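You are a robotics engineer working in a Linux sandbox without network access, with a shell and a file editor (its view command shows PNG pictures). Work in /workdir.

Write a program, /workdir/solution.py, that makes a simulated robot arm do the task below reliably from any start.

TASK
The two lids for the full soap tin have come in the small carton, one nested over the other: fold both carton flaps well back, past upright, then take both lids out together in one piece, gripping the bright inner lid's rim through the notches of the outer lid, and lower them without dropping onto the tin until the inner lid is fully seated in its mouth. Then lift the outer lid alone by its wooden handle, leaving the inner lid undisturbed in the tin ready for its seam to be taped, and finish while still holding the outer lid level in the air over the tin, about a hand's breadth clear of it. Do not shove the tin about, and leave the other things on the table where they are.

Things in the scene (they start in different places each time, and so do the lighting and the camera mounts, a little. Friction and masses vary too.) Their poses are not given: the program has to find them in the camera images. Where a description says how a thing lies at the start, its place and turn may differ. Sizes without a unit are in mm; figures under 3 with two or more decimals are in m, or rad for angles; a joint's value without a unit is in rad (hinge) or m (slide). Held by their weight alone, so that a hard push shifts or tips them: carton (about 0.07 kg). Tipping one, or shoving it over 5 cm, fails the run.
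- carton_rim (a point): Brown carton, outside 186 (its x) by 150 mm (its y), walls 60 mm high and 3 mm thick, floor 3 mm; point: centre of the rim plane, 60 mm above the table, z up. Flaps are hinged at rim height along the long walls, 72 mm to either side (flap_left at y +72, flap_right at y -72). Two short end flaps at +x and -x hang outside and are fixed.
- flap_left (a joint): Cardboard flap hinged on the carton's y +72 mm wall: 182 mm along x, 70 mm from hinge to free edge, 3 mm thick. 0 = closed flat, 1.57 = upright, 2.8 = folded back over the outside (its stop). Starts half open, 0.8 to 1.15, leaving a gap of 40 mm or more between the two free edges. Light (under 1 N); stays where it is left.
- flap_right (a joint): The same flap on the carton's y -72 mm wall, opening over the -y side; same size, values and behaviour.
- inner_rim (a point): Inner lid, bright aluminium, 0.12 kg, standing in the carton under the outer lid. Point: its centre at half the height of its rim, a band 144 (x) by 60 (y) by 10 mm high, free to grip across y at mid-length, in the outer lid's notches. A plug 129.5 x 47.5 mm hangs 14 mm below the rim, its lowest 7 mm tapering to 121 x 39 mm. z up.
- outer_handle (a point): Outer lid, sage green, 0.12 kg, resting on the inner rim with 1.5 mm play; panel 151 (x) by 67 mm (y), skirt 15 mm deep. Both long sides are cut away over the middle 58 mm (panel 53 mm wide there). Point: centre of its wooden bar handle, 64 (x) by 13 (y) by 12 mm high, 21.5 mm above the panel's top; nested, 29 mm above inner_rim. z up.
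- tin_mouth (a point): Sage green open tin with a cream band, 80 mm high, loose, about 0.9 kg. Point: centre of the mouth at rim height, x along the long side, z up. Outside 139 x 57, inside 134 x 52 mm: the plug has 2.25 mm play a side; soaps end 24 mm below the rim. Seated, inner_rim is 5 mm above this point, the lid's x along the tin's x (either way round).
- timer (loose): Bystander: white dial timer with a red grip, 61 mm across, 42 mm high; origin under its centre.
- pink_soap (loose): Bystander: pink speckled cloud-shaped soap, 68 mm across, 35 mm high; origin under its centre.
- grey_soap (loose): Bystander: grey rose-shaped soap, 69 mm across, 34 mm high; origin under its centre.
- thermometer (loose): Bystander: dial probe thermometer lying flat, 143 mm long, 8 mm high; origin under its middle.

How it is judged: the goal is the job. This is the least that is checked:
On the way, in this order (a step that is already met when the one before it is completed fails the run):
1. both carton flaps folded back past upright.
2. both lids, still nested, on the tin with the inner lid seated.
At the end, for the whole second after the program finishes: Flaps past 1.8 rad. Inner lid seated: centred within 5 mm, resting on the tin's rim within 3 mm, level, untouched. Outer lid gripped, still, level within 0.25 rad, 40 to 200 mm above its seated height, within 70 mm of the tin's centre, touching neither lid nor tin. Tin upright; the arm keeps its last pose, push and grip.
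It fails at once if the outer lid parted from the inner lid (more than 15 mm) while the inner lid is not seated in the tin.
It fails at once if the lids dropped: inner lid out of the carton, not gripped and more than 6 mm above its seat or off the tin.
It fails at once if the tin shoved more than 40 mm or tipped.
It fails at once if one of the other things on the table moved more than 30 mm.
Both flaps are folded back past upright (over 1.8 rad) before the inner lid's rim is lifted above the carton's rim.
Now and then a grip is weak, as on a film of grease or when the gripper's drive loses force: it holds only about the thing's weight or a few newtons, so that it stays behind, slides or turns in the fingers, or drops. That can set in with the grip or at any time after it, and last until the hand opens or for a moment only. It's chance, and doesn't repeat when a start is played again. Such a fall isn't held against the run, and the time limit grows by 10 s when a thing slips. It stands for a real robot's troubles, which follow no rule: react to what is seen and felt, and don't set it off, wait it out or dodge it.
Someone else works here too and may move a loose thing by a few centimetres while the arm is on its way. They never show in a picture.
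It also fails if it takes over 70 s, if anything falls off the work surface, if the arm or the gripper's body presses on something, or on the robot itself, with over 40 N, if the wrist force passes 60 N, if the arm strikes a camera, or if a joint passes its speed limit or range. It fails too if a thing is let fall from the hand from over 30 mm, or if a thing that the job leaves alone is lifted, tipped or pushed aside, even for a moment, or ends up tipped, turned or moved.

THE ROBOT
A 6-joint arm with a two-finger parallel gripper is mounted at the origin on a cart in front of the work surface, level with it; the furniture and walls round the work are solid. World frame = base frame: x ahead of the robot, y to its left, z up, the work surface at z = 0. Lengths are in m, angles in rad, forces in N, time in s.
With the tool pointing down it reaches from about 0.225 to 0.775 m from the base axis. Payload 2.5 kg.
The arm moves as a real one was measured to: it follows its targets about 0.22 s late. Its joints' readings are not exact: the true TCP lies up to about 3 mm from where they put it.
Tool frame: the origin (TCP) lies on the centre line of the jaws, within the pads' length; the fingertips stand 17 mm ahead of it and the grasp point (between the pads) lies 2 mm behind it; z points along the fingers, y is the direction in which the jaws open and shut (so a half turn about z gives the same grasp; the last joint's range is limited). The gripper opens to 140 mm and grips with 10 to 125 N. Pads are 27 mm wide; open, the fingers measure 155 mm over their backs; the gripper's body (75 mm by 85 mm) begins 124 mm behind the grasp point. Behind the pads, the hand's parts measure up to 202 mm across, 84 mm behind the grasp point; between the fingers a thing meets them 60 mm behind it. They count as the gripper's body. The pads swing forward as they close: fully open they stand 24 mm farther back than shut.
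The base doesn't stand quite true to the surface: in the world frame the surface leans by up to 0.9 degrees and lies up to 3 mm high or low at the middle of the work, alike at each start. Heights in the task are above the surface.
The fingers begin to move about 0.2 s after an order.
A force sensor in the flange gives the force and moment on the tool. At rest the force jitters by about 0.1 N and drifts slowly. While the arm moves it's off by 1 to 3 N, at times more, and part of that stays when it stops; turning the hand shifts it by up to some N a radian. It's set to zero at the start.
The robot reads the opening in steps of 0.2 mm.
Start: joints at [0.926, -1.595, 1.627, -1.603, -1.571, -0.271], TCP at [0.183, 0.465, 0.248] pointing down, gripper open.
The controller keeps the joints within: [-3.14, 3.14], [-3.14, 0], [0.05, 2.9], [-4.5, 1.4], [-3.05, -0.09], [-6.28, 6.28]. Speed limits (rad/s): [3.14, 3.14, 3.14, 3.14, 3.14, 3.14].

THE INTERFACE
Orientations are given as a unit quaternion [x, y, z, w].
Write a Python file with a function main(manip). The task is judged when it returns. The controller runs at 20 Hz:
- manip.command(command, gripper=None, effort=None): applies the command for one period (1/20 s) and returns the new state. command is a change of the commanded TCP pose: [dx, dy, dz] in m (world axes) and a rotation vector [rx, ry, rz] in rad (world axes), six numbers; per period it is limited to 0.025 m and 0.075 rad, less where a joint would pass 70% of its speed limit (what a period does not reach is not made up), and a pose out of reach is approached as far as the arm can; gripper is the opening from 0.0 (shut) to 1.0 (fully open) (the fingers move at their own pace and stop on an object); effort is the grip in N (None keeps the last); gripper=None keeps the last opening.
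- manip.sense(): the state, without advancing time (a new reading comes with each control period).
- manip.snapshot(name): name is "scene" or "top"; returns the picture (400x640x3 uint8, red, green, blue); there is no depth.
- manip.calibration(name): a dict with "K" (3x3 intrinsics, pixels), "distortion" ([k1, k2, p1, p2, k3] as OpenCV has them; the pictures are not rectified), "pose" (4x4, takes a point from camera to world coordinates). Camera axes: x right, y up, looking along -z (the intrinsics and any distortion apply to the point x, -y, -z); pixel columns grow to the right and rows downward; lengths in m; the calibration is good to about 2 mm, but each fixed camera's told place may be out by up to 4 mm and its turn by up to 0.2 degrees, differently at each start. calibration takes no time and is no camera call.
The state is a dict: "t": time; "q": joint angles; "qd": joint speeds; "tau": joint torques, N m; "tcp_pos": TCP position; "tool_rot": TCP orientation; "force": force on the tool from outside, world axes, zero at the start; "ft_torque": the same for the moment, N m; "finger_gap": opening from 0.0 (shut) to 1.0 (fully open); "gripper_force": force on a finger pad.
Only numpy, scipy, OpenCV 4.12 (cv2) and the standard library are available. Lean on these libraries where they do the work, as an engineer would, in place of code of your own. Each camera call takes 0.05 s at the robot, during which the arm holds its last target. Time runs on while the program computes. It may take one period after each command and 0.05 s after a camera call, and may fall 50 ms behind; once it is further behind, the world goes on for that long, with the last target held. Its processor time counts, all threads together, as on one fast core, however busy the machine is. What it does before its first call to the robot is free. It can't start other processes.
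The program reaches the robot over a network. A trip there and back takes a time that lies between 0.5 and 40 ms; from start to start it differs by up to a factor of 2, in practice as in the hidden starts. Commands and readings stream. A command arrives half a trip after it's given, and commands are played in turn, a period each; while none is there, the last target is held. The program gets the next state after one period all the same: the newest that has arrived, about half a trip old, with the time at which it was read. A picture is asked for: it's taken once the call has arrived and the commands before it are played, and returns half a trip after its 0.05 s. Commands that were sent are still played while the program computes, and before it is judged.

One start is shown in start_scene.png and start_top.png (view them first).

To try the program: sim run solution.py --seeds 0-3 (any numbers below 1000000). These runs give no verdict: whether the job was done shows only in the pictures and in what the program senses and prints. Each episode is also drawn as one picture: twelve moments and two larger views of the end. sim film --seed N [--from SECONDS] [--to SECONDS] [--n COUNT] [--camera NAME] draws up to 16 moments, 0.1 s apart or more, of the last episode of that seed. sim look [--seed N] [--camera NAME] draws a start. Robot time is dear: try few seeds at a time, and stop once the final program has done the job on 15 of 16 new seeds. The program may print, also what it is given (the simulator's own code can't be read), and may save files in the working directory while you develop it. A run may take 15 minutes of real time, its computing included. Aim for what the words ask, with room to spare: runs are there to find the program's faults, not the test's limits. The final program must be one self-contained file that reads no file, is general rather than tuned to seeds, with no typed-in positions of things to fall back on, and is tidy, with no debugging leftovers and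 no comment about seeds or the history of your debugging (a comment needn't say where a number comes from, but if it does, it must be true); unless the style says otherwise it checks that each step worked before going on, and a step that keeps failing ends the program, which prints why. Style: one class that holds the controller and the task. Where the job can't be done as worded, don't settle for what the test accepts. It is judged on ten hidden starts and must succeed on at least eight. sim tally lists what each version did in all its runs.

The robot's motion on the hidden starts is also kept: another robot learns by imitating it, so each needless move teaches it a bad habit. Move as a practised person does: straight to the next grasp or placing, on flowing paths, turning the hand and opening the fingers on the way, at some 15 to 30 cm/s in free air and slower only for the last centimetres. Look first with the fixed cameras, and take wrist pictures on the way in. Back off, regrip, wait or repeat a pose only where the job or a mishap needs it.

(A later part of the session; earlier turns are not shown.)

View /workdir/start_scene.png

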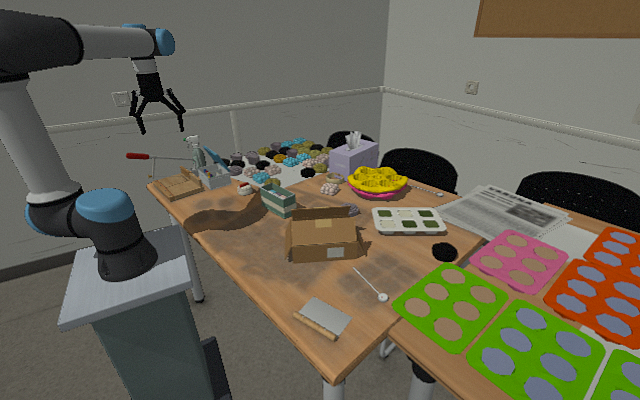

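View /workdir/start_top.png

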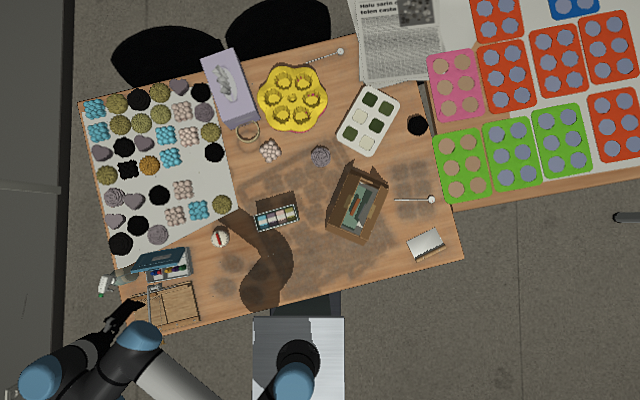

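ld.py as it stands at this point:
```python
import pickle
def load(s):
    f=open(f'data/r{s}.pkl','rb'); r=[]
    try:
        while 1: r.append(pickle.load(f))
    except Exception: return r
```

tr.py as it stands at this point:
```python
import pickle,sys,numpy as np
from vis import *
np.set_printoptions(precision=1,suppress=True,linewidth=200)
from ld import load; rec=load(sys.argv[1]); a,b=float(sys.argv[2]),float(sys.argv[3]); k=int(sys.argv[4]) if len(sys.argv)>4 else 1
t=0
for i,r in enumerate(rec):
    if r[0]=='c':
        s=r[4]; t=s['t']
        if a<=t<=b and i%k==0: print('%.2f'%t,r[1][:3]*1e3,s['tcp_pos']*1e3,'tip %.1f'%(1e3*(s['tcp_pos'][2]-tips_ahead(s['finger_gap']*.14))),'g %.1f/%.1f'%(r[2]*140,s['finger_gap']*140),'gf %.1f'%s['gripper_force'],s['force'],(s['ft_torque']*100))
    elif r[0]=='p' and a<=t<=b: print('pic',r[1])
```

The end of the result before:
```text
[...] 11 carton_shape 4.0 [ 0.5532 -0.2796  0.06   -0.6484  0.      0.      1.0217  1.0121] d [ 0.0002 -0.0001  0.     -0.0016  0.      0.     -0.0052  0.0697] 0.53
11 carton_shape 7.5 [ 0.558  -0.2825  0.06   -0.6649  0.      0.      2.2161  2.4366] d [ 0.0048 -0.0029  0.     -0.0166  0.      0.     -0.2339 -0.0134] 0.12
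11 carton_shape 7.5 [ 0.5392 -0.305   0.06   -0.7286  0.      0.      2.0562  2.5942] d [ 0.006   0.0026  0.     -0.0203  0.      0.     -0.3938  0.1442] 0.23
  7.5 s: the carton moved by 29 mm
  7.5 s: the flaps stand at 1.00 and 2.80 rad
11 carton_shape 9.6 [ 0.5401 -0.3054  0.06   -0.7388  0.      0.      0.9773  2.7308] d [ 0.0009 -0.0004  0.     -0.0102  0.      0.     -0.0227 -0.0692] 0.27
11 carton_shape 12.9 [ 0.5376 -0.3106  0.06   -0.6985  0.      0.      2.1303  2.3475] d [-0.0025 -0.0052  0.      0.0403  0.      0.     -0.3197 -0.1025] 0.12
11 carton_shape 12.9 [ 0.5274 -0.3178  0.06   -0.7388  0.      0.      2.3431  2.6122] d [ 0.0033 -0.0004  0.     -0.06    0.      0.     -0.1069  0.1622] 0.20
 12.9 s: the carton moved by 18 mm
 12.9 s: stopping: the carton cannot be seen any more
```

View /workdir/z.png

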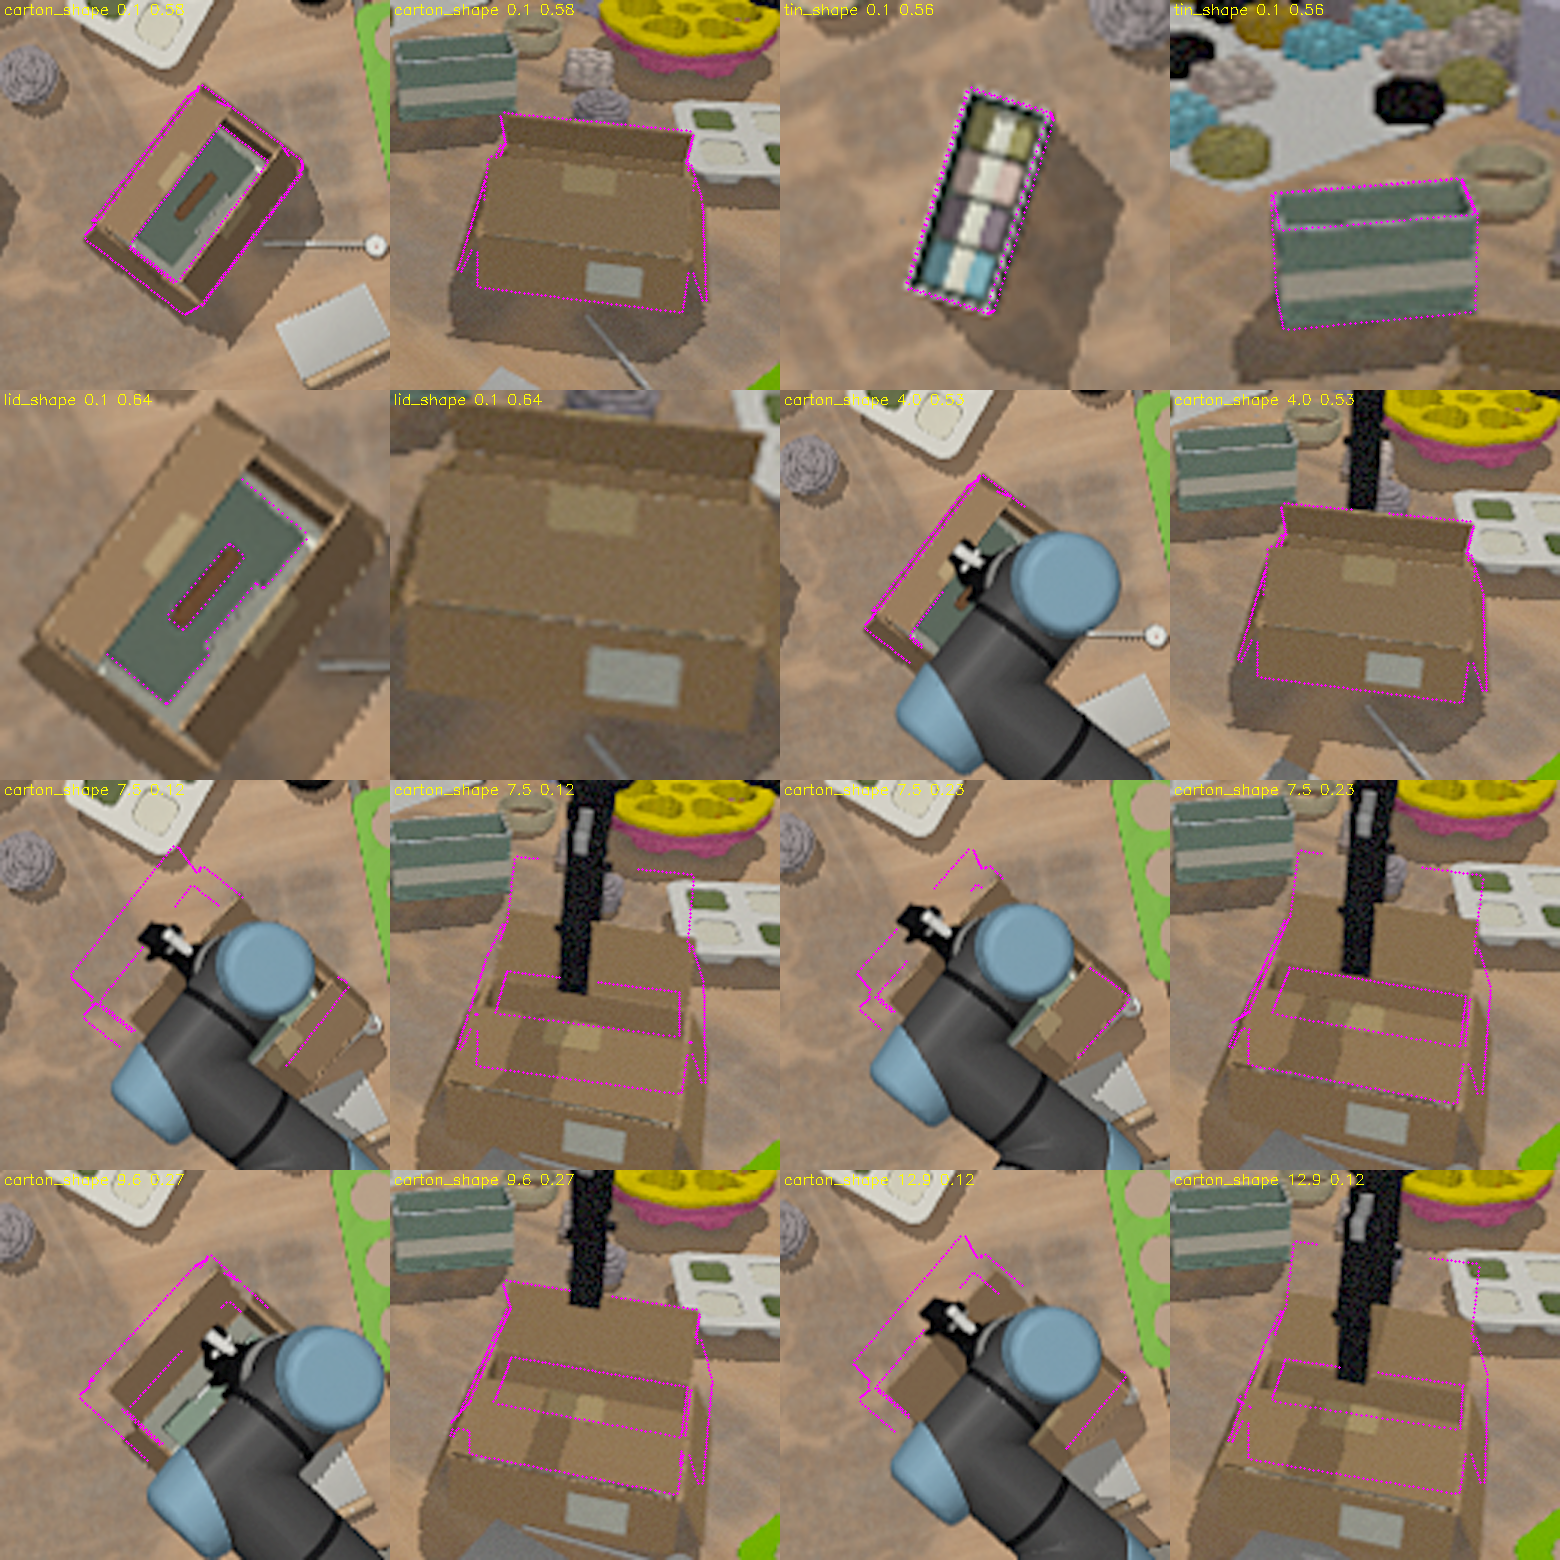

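```bash
cd /workdir; cat > st.py <<'E'
import sys,numpy as np
from ld import load
for s in sys.argv[1:]:
    r=load(s); ph=0; F={}
    for x in r:
        if x[0]=='p' and x[1]=='top': ph+=1
        if x[0]=='c': F.setdefault(ph,[]).append(x)
    g=np.array([x[4]['gripper_force'] for x in F[2]])
    print(s,'fold gf max %.1f n>0.8: %d'%(g.max(),(g>.8).sum()),end=' | ')
    last=None
    for ph in list(F)[2:]:
      for x in F[ph]:
        st=x[4]; k=(st['gripper_force'],st['finger_gap']*140)
        if k[0]>.5 and (last is None or abs(k[0]-last[0])>1.2 or abs(k[1]-last[1])>.3): print('%.2f:%.0fN/%.1f'%(st['t'],*k),end=' '); last=k
    print()
E
python3 st.py 1 2 3 4 5 6 7 8 9 10 11 12 13 14; python3 tr.py 7 8.6 10.3; python3 rp.py 5 8 1 2 3 4 5 6 7 8 9 10 12 13 14 | grep -E "(carton|lid)_shape" | cut -d' ' -f1,2 --complement | sed 's/.*d \[/d[/' | head -50; sim tally | tail -4
```

```text
1 fold gf max 1.7 n>0.8: 3 | 7.70:19N/58.9 13.38:27N/11.5 
2 fold gf max 0.8 n>0.8: 0 | 8.57:19N/59.1 14.25:27N/11.6 
3 fold gf max 1.6 n>0.8: 3 | 8.02:20N/58.9 14.08:27N/11.6 
4 fold gf max 0.5 n>0.8: 0 | 8.02:1N/63.9 8.07:19N/59.1 13.89:27N/11.6 
5 fold gf max 0.5 n>0.8: 0 | 7.42:18N/59.1 13.00:27N/11.6 
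6 fold gf max 2.3 n>0.8: 5 | 8.73:1N/63.7 8.78:19N/59.1 15.41:27N/11.6 
7 fold gf max 0.8 n>0.8: 1 | 7.18:18N/59.1 9.08:16N/58.9 9.13:22N/58.6 12.86:27N/11.5 13.21:22N/11.8 13.26:20N/11.8 
8 fold gf max 1.8 n>0.8: 2 | 8.53:19N/58.9 14.82:27N/11.6 
9 fold gf max 3.4 n>0.8: 3 | 7.33:18N/59.1 12.41:19N/59.1 13.61:27N/11.6 
10 fold gf max 0.5 n>0.8: 0 | 8.51:20N/58.9 14.78:27N/11.6 
11 fold gf max 3.8 n>0.8: 26 | 12.76:9N/110.2 12.81:4N/102.3 
12 fold gf max 0.7 n>0.8: 0 | 8.40:2N/63.7 8.45:20N/58.9 14.62:27N/11.6 
13 fold gf max 0.6 n>0.8: 0 | 7.35:18N/59.1 12.07:19N/59.1 13.28:27N/11.6 
14 fold gf max 0.5 n>0.8: 0 | 7.84:2N/63.9 7.89:20N/58.9 9.69:18N/58.9 9.74:22N/58.6 13.93:27N/11.5 
8.63 [  0.8 -13.5  -0.2] [430.   54.1 146.4] tip 132.3 g 55.5/59.1 gf 18.3 [-0.2 -3.9 -1.6] [-5.8  2.7 -4.9]
8.68 [  0.8 -13.5  -0.2] [430.8  41.4 146.8] tip 132.7 g 55.5/59.1 gf 18.3 [-1.2 -3.7 -2.9] [-7.7  3.7 -3.9]
8.73 [  0.8 -13.5  -0.2] [431.7  28.5 146.9] tip 132.9 g 55.5/59.1 gf 18.3 [-1.5 -4.8 -2.1] [-8.9  3.2 -4.3]
8.78 [  0.8 -13.5  -0.2] [432.6  15.4 147. ] tip 132.9 g 55.5/59.1 gf 18.3 [-1.9 -4.7 -1.9] [-6.7  3.4 -4.5]
8.83 [  0.8 -13.5  -0.2] [433.4   2.1 147. ] tip 132.9 g 55.5/59.1 gf 18.3 [-1.2 -3.9 -1.7] [-9.9  2.3 -4.3]
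8.88 [  0.8 -13.5  -0.2] [434.3 -11.2 146.8] tip 132.7 g 55.5/59.1 gf 18.3 [-0.5 -4.7 -1.7] [-9.2  3.5 -4.7]
8.93 [  0.8 -13.5  -0.2] [435.1 -24.5 146.7] tip 132.7 g 55.5/59.1 gf 18.3 [-1.6 -4.2 -1.8] [-9.7  4.1 -4.3]
8.98 [  0.8 -13.5  -0.2] [436.  -37.9 146.6] tip 132.5 g 55.5/59.1 gf 18.3 [-1.1 -3.4 -1.8] [-9.7  3.3 -4.4]
9.03 [  0.8 -13.5  -0.2] [436.8 -51.3 146.5] tip 132.4 g 55.5/59.1 gf 18.4 [-1.7 -3.9 -1.1] [-11.2   3.9 -13.2]
9.08 [  0.8 -13.5  -0.2] [437.7 -64.7 146.3] tip 132.2 g 55.5/58.9 gf 16.1 [-2.1 -4.1 -1.8] [-10.    5.2  -5.4]
9.13 [  0.8 -13.5  -0.2] [438.5 -78.1 146.1] tip 132.0 g 55.5/58.6 gf 22.0 [-1.  -4.8 -2.5] [-11.8   1.9  -5.9]
9.18 [  0.8 -13.5  -0.2] [439.3 -91.6 146. ] tip 131.9 g 55.5/58.6 gf 22.0 [-1.1 -4.2 -2.6] [-10.9   4.1  -5.7]
9.23 [  0.8 -13.5  -0.2] [ 440.1 -105.   145.8] tip 131.7 g 55.5/58.6 gf 22.0 [-2.3 -4.1 -3.3] [-11.5   6.1  -6.5]
9.28 [  0.8 -13.3  -0.2] [ 441.  -118.5  145.7] tip 131.5 g 55.5/58.6 gf 22.0 [-2.1 -4.9 -2.4] [-11.2   6.5  -5.9]
9.33 [  0.8 -12.8  -0.2] [ 441.8 -131.9  145.5] tip 131.4 g 55.5/58.6 gf 22.0 [-2.1 -4.9 -2.4] [-11.3   5.3  -5.9]
9.38 [  0.7 -11.8  -0.2] [ 442.6 -145.3  145.3] tip 131.2 g 55.5/58.6 gf 22.0 [-2.7 -4.  -1.6] [-11.7   6.2  -5.4]
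9.43 [  0.6 -10.1  -0.1] [ 443.4 -158.6  145.2] tip 131.0 g 55.5/58.6 gf 22.0 [-3.9 -4.7 -2.5] [-14.1   6.7  -7.4]
9.48 [ 0.5 -8.1 -0.1] [ 444.2 -171.5  145. ] tip 130.9 g 55.5/58.6 gf 22.0 [-2.9 -5.9 -1.9] [-17.2   4.4  -6. ]
9.53 [ 0.4 -5.8 -0.1] [ 444.8 -183.6  144.8] tip 130.7 g 55.5/58.6 gf 22.0 [-2.3 -3.9 -2.4] [-21.3   5.6  -6.5]
9.58 [ 0.2 -3.7 -0.1] [ 445.4 -194.8  144.6] tip 130.5 g 55.5/58.6 gf 22.0 [-2.4 -4.5 -2.3] [-25.2   4.7  -6.6]
9.63 [ 0.1 -2.  -0. ] [ 445.8 -204.6  144.5] tip 130.3 g 55.5/58.6 gf 22.0 [-3.2 -5.4 -1.5] [-29.4   6.   -7.7]
9.68 [ 0.1 -0.8 -0. ] [ 446.1 -212.7  144.3] tip 130.2 g 55.5/58.6 gf 22.0 [-3.3 -5.3 -2. ] [-29.8   7.3  -7. ]
9.73 [ 0.  -0.2 -0. ] [ 446.3 -219.2  144.2] tip 130.0 g 55.5/58.6 gf 22.0 [-3.6 -6.1 -2.9] [-28.6   8.2  -7.4]
9.78 [ 0. -0. -0.] [ 446.5 -224.1  144.1] tip 129.9 g 55.5/58.6 gf 22.0 [-3.2 -4.9 -3.1] [-25.5   7.3  -6.6]
9.83 [0. 0. 0.] [ 446.6 -227.5  144. ] tip 129.8 g 55.5/58.6 gf 22.0 [-3.3 -5.2 -2.3] [-23.3   7.2  -7.6]
9.88 [0. 0. 0.] [ 446.7 -229.9  144. ] tip 129.9 g 55.5/58.6 gf 22.0 [-2.7 -5.2 -2.1] [-18.8   6.7  -7.2]
9.93 [0. 0. 0.] [ 446.7 -231.5  143.9] tip 129.8 g 55.5/58.6 gf 22.0 [-2.9 -5.3 -2.1] [-16.6   6.1  -7.4]
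9.98 [0. 0. 0.] [ 446.7 -232.6  143.9] tip 129.8 g 55.5/58.6 gf 22.0 [-3.  -4.6 -2.2] [-15.2   7.5  -6.5]
pic top
pic scene
10.16 [ 0.1  0.1 -0.5] [ 446.8 -234.1  143.9] tip 129.8 g 55.5/58.6 gf 22.0 [-3.4 -4.2 -2.3] [-11.    8.2  -6.9]
10.21 [ 0.3  0.3 -2. ] [ 446.8 -234.2  143.9] tip 129.7 g 55.5/58.6 gf 22.0 [-3.7 -4.3 -2.3] [-11.7   8.6  -6.9]
10.26 [ 0.5  0.6 -3.8] [ 446.8 -234.3  143.7] tip 129.6 g 55.5/58.6 gf 22.0 [-3.6 -4.2 -2.4] [-10.9   9.2  -7.1]
d[-0.001   0.0008  0.     -0.0045  0.      0.      0.0072 -0.0136] 0.63
d[0.0003 0.0008 0.     0.0023 0.     0.    ] 0.61
d[ 0.0005 -0.0003  0.     -0.0026  0.      0.      0.0136  0.0231] 0.62
d[-0.     -0.0003  0.     -0.0009  0.      0.    ] 0.66
d[-0.0002 -0.0011  0.     -0.0041  0.      0.     -0.1132  0.0554] 0.61
d[0.0009 0.0006 0.     0.002  0.     0.    ] 0.59
d[-0.0001  0.0009  0.      0.0005  0.      0.     -0.0317  0.0172] 0.63
d[-0.0001 -0.0019  0.      0.0059  0.      0.    ] 0.49
d[-0.0013 -0.0017  0.      0.002   0.      0.     -0.0393 -0.0222] 0.61
d[ 0.0015  0.0025  0.     -0.0091  0.      0.    ] 0.55
d[ 0.0002 -0.0007  0.     -0.0047  0.      0.     -0.0439  0.1159] 0.57
d[-0.0004 -0.0011  0.      0.0054  0.      0.    ] 0.65
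d[ 0.0003 -0.001   0.      0.0102  0.      0.     -0.0429  0.0357] 0.57
d[ 0.0002  0.0015  0.     -0.0103  0.      0.    ] 0.58
d[ 0.0003 -0.0002  0.     -0.0011  0.      0.     -0.0607  0.0566] 0.63
d[ 0.0003 -0.001   0.      0.013   0.      0.    ] 0.49
d[ 0.0008 -0.0005  0.      0.0024  0.      0.     -0.0266 -0.0117] 0.60
d[-0.0005  0.0002  0.     -0.0109  0.      0.    ] 0.65
d[0.0011 0.001  0.     0.0035 0.     0.     0.0147 0.0078] 0.53
d[-0.0004 -0.0017  0.     -0.003   0.      0.    ] 0.69
d[ 0.0001  0.0007  0.      0.0002  0.      0.     -0.0092  0.015 ] 0.63
d[ 0.0001 -0.0009  0.      0.0051  0.      0.    ] 0.61
d[-0.0013 -0.0002  0.     -0.0077  0.      0.      0.0105  0.0281] 0.61
d[ 0.001  0.002  0.    -0.008  0.     0.   ] 0.58
d[-0.0001 -0.0026  0.     -0.0019  0.      0.      0.0743 -0.1057] 0.52
d[-0.0005  0.0011  0.      0.0084  0.      0.    ] 0.47
d[-0.002  -0.0057  0.     -0.0031  0.      0.    ] 0.33
version 5, dev.py: 2 runs, on seeds 0-1; peak wrist force 63 N, highest fall 0 mm, largest shift of a thing to be left alone 0 mm
version 6, dev.py: 2 runs, on seeds 0-1; peak wrist force 19 N, highest fall 0 mm, largest shift of a thing to be left alone 0 mm
version 7, dev.py: 14 runs, on seeds 1-14; peak wrist force 19 N, highest fall 1 mm, largest shift of a thing to be left alone 123 mm
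The program as it stands hasn't run.
```

```bash
cd /workdir; python3 tr.py 9 3.2 4.3; echo; python3 tr.py 6 4.5 5.6; echo; python3 tr.py 7 12.7 14.5 2;  python3 rp.py 0 4.5 1 2 3 4 5 6 7 8 9 10 11 12 13 14 | grep carton_shape | cut -c1-150
```

```text
3.23 [ 0.  -0.  -7.4] [437.   57.6 152.6] tip 135.7 g 4.4/4.0 gf 0.0 [-2.8 -2.6  0.3] [ 1.3 -2.9  7.9]
3.27 [ 0.  -0.1 -6. ] [437.   57.6 146.5] tip 129.6 g 5.8/4.0 gf 0.0 [-2.9 -2.3 -0.2] [ 1.9 -2.9  7.8]
3.33 [ 0.  -0.1 -4.1] [437.   57.6 139.9] tip 123.0 g 8.9/4.0 gf 0.0 [-3.2 -3.   0.1] [ 1.  -3.9  8.2]
3.38 [ 0.  -0.2 -2. ] [437.   57.5 133.2] tip 116.3 g 14.0/4.0 gf 0.0 [-3.1 -3.1 -0.2] [ 1.5 -2.9  7.6]
3.42 [ 0.  -0.1 -0.1] [437.   57.5 127. ] tip 110.0 g 20.8/4.3 gf 0.0 [-2.8 -2.6 -1.1] [ 1.6 -3.3  7.5]
3.48 [ 0.  -0.1  1.3] [436.9  57.4 121.7] tip 104.7 g 28.5/5.6 gf 0.0 [-3.2 -3.  -1.8] [ 1.6 -2.1  8.7]
3.52 [ 0.  -0.   2.1] [436.8  57.4 117.7] tip 100.7 g 36.5/8.5 gf 0.0 [-2.6 -3.1 -0.8] [ 1.1 -1.4  6.3]
3.58 [ 0.  -0.   2.5] [436.7  57.3 115.2] tip 98.2 g 44.5/13.2 gf 0.0 [-2.4 -2.4 -1.3] [ 1.3 -2.3  6.3]
3.62 [0.  0.  2.4] [436.7  57.2 113.9] tip 97.0 g 52.5/19.2 gf 0.0 [-2.8 -2.2 -0.5] [ 1.3 -2.   6.1]
3.67 [0.  0.  1.9] [436.6  57.1 113.7] tip 97.0 g 60.5/26.3 gf 0.0 [-2.6 -2.6 -0.4] [ 1.3 -2.1  6.9]
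3.73 [0.  0.  0.9] [436.7  57.1 114.4] tip 98.0 g 68.5/34.3 gf 0.0 [-3.1 -2.8 -0.6] [ 0.9 -2.1  6.8]
3.77 [ 0.   0.  -0.3] [436.7  57.1 115.5] tip 99.7 g 76.5/42.2 gf 3.4 [-3.9 -2.   5.4] [33.8 37.7 10.7]
3.83 [ 0.   0.  -1.4] [436.9  57.1 116.9] tip 101.9 g 84.5/50.2 gf 1.1 [-2.7 -2.5  1.1] [9.9 2.7 8.9]
3.88 [ 0.   0.  -2.1] [436.9  57.  117.9] tip 103.7 g 92.5/58.3 gf 0.8 [-2.5 -3.1  1.2] [ 4.4 -1.2  8.6]
3.92 [ 0.   0.  -2.4] [436.9  57.  118.3] tip 105.2 g 100.5/66.2 gf 0.6 [-2.6 -3.   0.8] [ 3.  -2.7  8.5]
3.98 [ 0.  -0.  -2.4] [437.   57.  118.1] tip 106.2 g 108.5/74.2 gf 0.5 [-2.4 -3.1  0.8] [ 1.6 -4.9  8.1]
4.03 [ 0.  -0.2 -2.5] [436.9  57.  117.3] tip 106.8 g 116.5/82.3 gf 0.5 [-2.6 -1.7  0.7] [ 1.6 -2.8  7.1]
4.08 [ 0.1 -0.8 -2.6] [436.9  57.  115.9] tip 107.1 g 124.1/90.2 gf 0.4 [-2.3 -2.1  0.4] [ 1.9 -3.2  7.6]
4.12 [ 0.3 -1.9 -2.9] [436.9  56.9 114.2] tip 107.2 g 130.7/98.3 gf 0.4 [-2.7 -2.6  0.1] [ 2.6 -3.7  7.9]
4.17 [ 0.5 -3.1 -3.1] [436.9  56.7 112.2] tip 107.2 g 135.6/106.2 gf 0.3 [-3.3 -2.4  0.8] [4.5 0.6 9.2]
4.22 [ 0.6 -4.  -3.4] [437.   56.1 109.9] tip 107.3 g 138.5/114.2 gf 0.3 [-2.8 -2.3  0.3] [ 7.4 -3.   8.4]
4.28 [ 0.7 -4.6 -3.5] [437.2  55.  107.4] tip 107.3 g 139.7/122.1 gf 0.3 [-3.1 -1.8 -0.3] [ 9.  -1.6  8.1]

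4.52 [ 0.  -0.  -8.2] [ 447.2 -308.6  161.2] tip 144.2 g 4.0/4.0 gf 0.0 [ 2.5 -7.1  1.2] [-22.1  -6.4  25.2]
4.57 [-0.  -0.  -8.3] [ 447.3 -308.8  157. ] tip 140.1 g 4.0/4.0 gf 0.0 [ 3.1 -6.7  1.6] [-21.8  -6.   25. ]
4.62 [-0.  -0.1 -7.9] [ 447.3 -308.9  151.7] tip 134.8 g 4.2/4.0 gf 0.0 [ 2.9 -6.6  0.8] [-19.6  -8.2  24.5]
4.67 [-0.  -0.1 -6.8] [ 447.4 -309.   145.4] tip 128.5 g 5.0/4.0 gf 0.0 [ 2.9 -7.1  1.5] [-20.8  -6.8  25. ]
4.72 [-0.  -0.2 -4.8] [ 447.4 -309.1  138.6] tip 121.6 g 7.1/4.0 gf 0.0 [ 2.6 -6.4  0.4] [-21.2  -7.9  24. ]
4.77 [-0.  -0.2 -2.4] [ 447.3 -309.1  131.7] tip 114.7 g 10.9/4.0 gf 0.0 [ 2.8 -7.5  0.7] [-22.3  -4.8  24.8]
4.82 [-0.  -0.1  0. ] [ 447.3 -309.1  125.1] tip 108.2 g 16.5/4.2 gf 0.0 [ 3.3 -5.9  0.1] [-19.   -7.5  23.5]
4.87 [-0.  -0.1  1.7] [ 447.2 -309.2  119.7] tip 102.7 g 23.5/5.0 gf 0.0 [ 3.  -6.5 -0.5] [-19.5  -7.5  24.4]
4.92 [-0.  -0.   2.6] [ 447.1 -309.2  115.6] tip 98.6 g 31.2/7.0 gf 0.0 [ 3.2 -6.7 -0.8] [-20.5  -7.8  25.8]
4.97 [-0.  -0.   2.9] [ 447.  -309.2  113. ] tip 96.0 g 39.2/10.5 gf 0.0 [ 2.9 -6.8 -0.3] [-21.9  -6.5  24.8]
5.02 [0.  0.  2.6] [ 446.9 -309.3  112. ] tip 95.0 g 47.2/16.0 gf 0.0 [ 2.2 -6.5  0. ] [-21.   -5.4  24.1]
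5.07 [0.  0.  1.9] [ 446.9 -309.3  112.1] tip 95.3 g 55.2/22.6 gf 0.0 [ 2.5 -6.7  0. ] [-20.7  -5.8  24.7]
5.12 [0.  0.  0.8] [ 446.9 -309.3  113.1] tip 96.6 g 63.2/30.1 gf 1.5 [ 3.2 -3.4  2.6] [ 76.8 -14.7  22.8]
5.17 [ 0.   0.  -0.4] [ 447.1 -309.3  114.6] tip 98.5 g 71.2/37.8 gf 2.3 [ 2.5 -5.5  4. ] [33.8 -2.  24.5]
5.22 [ 0.   0.  -1.4] [ 447.2 -309.4  116.1] tip 100.7 g 79.2/45.9 gf 1.3 [ 2.3 -7.9  2.3] [-55.   -7.5  24.1]
5.27 [ 0.   0.  -1.9] [ 447.1 -309.8  117.2] tip 102.5 g 87.2/53.8 gf 1.7 [ 2.2 -7.8  4. ] [-48.4   5.5  24. ]
5.32 [ 0.  0. -2.] [ 447.1 -309.8  117.6] tip 103.9 g 95.2/61.8 gf 0.9 [ 2.8 -6.8  2.3] [-27.6  -8.4  23.4]
5.37 [ 0.  0. -2.] [ 447.1 -309.8  117.4] tip 104.8 g 103.2/69.9 gf 0.7 [ 2.6 -6.7  2.1] [-23.9  -8.7  23. ]
5.42 [ 0.   0.1 -2.1] [ 447.1 -309.7  116.5] tip 105.3 g 111.2/77.8 gf 0.6 [ 2.7 -6.6  1.7] [-22.   -8.7  23.1]
5.47 [ 0.1  0.4 -2.2] [ 447.  -309.7  115.3] tip 105.6 g 119.0/85.9 gf 0.5 [ 3.1 -6.6  1.9] [-22.7  -6.6  24.3]
5.52 [ 0.3  1.2 -2.4] [ 447.  -309.6  113.8] tip 105.8 g 126.4/93.9 gf 0.4 [ 2.9 -6.6  2.1] [-22.9  -6.7  24.4]
5.57 [ 0.6  2.2 -2.8] [ 447.1 -309.5  112.1] tip 106.0 g 132.4/101.8 gf 0.4 [ 3.1 -7.8  1.6] [-27.   -7.6  26.6]

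12.76 [0. 0. 0.] [ 448.1 -233.3  124.3] tip 107.7 g 4.0/28.7 gf 0.0 [-3.  -4.1  0.1] [-8.7  6.5 -5.9]
12.86 [0. 0. 0.] [ 448.2 -233.3  124.7] tip 107.7 g 4.0/11.5 gf 26.8 [-2.3 -4.3 -0.4] [-12.1   0.2  -6.1]
12.96 [ 0.  -0.   0.4] [ 448.1 -233.3  124.7] tip 107.7 g 4.0/11.5 gf 26.8 [-2.9 -4.3 -0.1] [-14.7   4.1  -6. ]
13.06 [ 0.  -0.   1.6] [ 448.  -233.2  124.8] tip 107.8 g 4.0/11.5 gf 26.7 [-3.  -4.2 -0.9] [-10.    8.1  -6.3]
13.16 [ 0.  -0.   2.4] [ 448.  -233.2  125.7] tip 108.7 g 4.0/11.5 gf 26.7 [-3.  -4.5 -1.3] [-10.6   6.5  -6.5]
13.26 [ 0.  -0.   3.5] [ 448.  -233.2  128.1] tip 111.1 g 4.0/11.8 gf 19.6 [-3.1 -4.8 -1.6] [-12.2   7.8  -6.9]
13.36 [ 0.  -0.   6.3] [ 448.  -233.2  132.2] tip 115.2 g 4.0/11.8 gf 19.4 [-3.5 -4.8 -1.9] [-10.7   8.5  -6.9]
13.46 [ 0.  -0.   8.3] [ 448.1 -233.2  139. ] tip 122.0 g 4.0/11.8 gf 19.4 [-2.9 -4.8 -2. ] [-11.1   7.7  -7.4]
13.56 [0.  0.  8.5] [ 448.2 -233.4  149.5] tip 132.5 g 4.0/11.8 gf 19.4 [-3.2 -5.6 -2.5] [-12.6   8.2  -7.7]
13.66 [0.  0.  8.5] [ 448.3 -233.5  163.4] tip 146.4 g 4.0/11.8 gf 19.4 [-3.6 -5.4 -2.2] [-11.4   7.1  -7.3]
13.76 [0. 0. 7.] [ 448.5 -233.6  178.9] tip 161.9 g 4.0/11.8 gf 19.4 [-2.7 -5.8 -1.7] [-11.    7.4  -7.1]
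13.86 [0. 0. 3.] [ 448.6 -233.7  194.8] tip 177.8 g 4.0/11.8 gf 19.4 [-3.3 -4.9 -1.6] [-11.9   7.1  -6.6]
13.96 [0.  0.  0.3] [ 448.6 -233.7  208.1] tip 191.1 g 4.0/11.8 gf 19.4 [-3.5 -4.8 -0.9] [-11.3   8.   -7. ]
14.06 [0. 0. 0.] [ 448.5 -233.6  216.6] tip 199.6 g 4.0/11.8 gf 19.4 [-3.3 -5.  -0.9] [-11.6   8.7  -7.7]
14.16 [0. 0. 0.] [ 448.3 -233.5  220.7] tip 203.7 g 4.0/11.8 gf 19.4 [-4.  -5.3 -1. ] [-12.2   8.7  -8.2]
pic top
pic scene
1 carton_shape 0.1 [0.5992 0.1324 0.06   0.5111 0.     0.     0.8182 1.0768] d [-0.0008  0.0024  0.      0.0399  0.      0.     -0.1818  0.0768] 0.59
1 carton_shape 3.0 [0.5995 0.1334 0.06   0.5153 0.     0.     0.8087 1.0772] d [ 0.0004  0.0009  0.      0.0042  0.      0.     -0.0094  0.0004] 0.56
2 carton_shape 0.1 [ 0.4854 -0.2499  0.06   -0.4535  0.      0.      1.0476  1.0121] d [ 0.0054 -0.0039  0.      0.0178  0.      0.      0.0476  0.012
2 carton_shape 3.8 [ 0.4854 -0.2501  0.06   -0.4507  0.      0.      1.0533  1.0736] d [ 0.     -0.0002  0.      0.0028  0.      0.      0.0058  0.061
3 carton_shape 0.1 [ 0.5988 -0.0141  0.06    0.1428  0.      0.      0.8539  0.9624] d [ 0.0028  0.0009  0.     -0.0143  0.      0.     -0.1461 -0.037
3 carton_shape 3.4 [ 0.5998 -0.013   0.06    0.1388  0.      0.      1.0021  0.9605] d [ 0.001   0.0011  0.     -0.004   0.      0.      0.1482 -0.001
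4 carton_shape 0.1 [ 0.5039 -0.1272  0.06    0.2438  0.      0.      1.0209  1.1293] d [-0.0001  0.0028  0.     -0.0104  0.      0.      0.0209  0.129
4 carton_shape 3.5 [ 0.5039 -0.1272  0.06    0.2434  0.      0.      1.0193  1.1434] d [-0.      0.      0.     -0.0004  0.      0.     -0.0015  0.014
5 carton_shape 0.1 [ 0.5067  0.0838  0.06   -0.3254  0.      0.      1.1418  1.0718] d [-0.0013 -0.0012  0.     -0.0113  0.      0.      0.1418  0.071
5 carton_shape 2.8 [ 0.5071  0.0839  0.06   -0.3208  0.      0.      1.1342  1.0818] d [ 0.0003  0.0001  0.      0.0046  0.      0.     -0.0076  0.010
6 carton_shape 0.1 [ 0.4469 -0.3091  0.06   -0.2582  0.      0.      0.859   0.8301] d [ 0.0009  0.0029  0.     -0.0041  0.      0.     -0.141  -0.169
6 carton_shape 4.1 [ 0.4469 -0.3096  0.06   -0.2566  0.      0.      0.8608  0.8316] d [ 0.     -0.0005  0.      0.0016  0.      0.      0.0018  0.001
7 carton_shape 0.1 [ 0.4274  0.1299  0.06   -0.0679  0.      0.      0.9724  0.9402] d [ 0.0024 -0.0001  0.     -0.0079  0.      0.     -0.0276 -0.059
7 carton_shape 2.5 [ 0.4278  0.1303  0.06   -0.0695  0.      0.      0.9641  0.9495] d [ 0.0004  0.0004  0.     -0.0016  0.      0.     -0.0083  0.009
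8 carton_shape 0.1 [ 0.5134 -0.2551  0.06    0.0083  0.      0.      0.9872  0.9043] d [-0.0006 -0.0021  0.      0.0083  0.      0.     -0.0128 -0.095
8 carton_shape 3.9 [ 0.5137 -0.2554  0.06    0.0093  0.      0.      0.9862  0.901 ] d [ 0.0003 -0.0003  0.      0.0011  0.      0.     -0.001  -0.003
9 carton_shape 0.1 [0.4368 0.0564 0.06   0.1498 0.     0.     0.9298 0.8921] d [ 0.0048  0.0004  0.     -0.0073  0.      0.     -0.0702 -0.1079] 0.57
9 carton_shape 2.8 [0.4367 0.057  0.06   0.1481 0.     0.     0.9333 0.9092] d [-0.0001  0.0006  0.     -0.0017  0.      0.      0.0035  0.0171] 0.56
10 carton_shape 0.1 [ 0.5622 -0.2437  0.06   -0.2645  0.      0.      1.1568  1.1015] d [ 0.0022  0.0003  0.     -0.0104  0.      0.      0.1568  0.10
10 carton_shape 3.9 [ 0.5621 -0.2441  0.06   -0.2644  0.      0.      1.1563  1.1267] d [-0.0001 -0.0004  0.      0.0002  0.      0.     -0.0005  0.02
11 carton_shape 0.1 [ 0.553  -0.2795  0.06   -0.6468  0.      0.      1.0269  0.9424] d [-0.002   0.0005  0.      0.0186  0.      0.      0.0269 -0.05
11 carton_shape 4.0 [ 0.5532 -0.2796  0.06   -0.6484  0.      0.      1.0217  1.0121] d [ 0.0002 -0.0001  0.     -0.0016  0.      0.     -0.0052  0.06
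12 carton_shape 0.1 [ 0.5396 -0.2053  0.06    0.1346  0.      0.      0.865   1.0132] d [ 0.0006  0.0017  0.     -0.0224  0.      0.     -0.135   0.01
12 carton_shape 3.8 [ 0.54   -0.2052  0.06    0.1308  0.      0.      0.8633  1.0194] d [ 0.0004  0.0001  0.     -0.0038  0.      0.     -0.0017  0.00
13 carton_shape 0.1 [ 0.4675  0.1009  0.06   -0.5355  0.      0.      1.1525  0.9246] d [-0.0015 -0.0021  0.     -0.0042  0.      0.      0.1525 -0.07
13 carton_shape 2.7 [ 0.4676  0.1002  0.06   -0.5273  0.      0.      1.1576  0.9211] d [ 0.0001 -0.0007  0.      0.0081  0.      0.      0.0051 -0.00
14 carton_shape 0.1 [ 0.6327  0.0823  0.06   -0.2255  0.      0.      1.0241  1.087 ] d [-0.0013  0.0013  0.      0.0287  0.      0.      0.0241  0.08
14 carton_shape 3.2 [ 0.6337  0.0842  0.06   -0.2326  0.      0.      1.      1.1244] d [ 0.001   0.0019  0.     -0.0071  0.      0.     -0.0242  0.03
```

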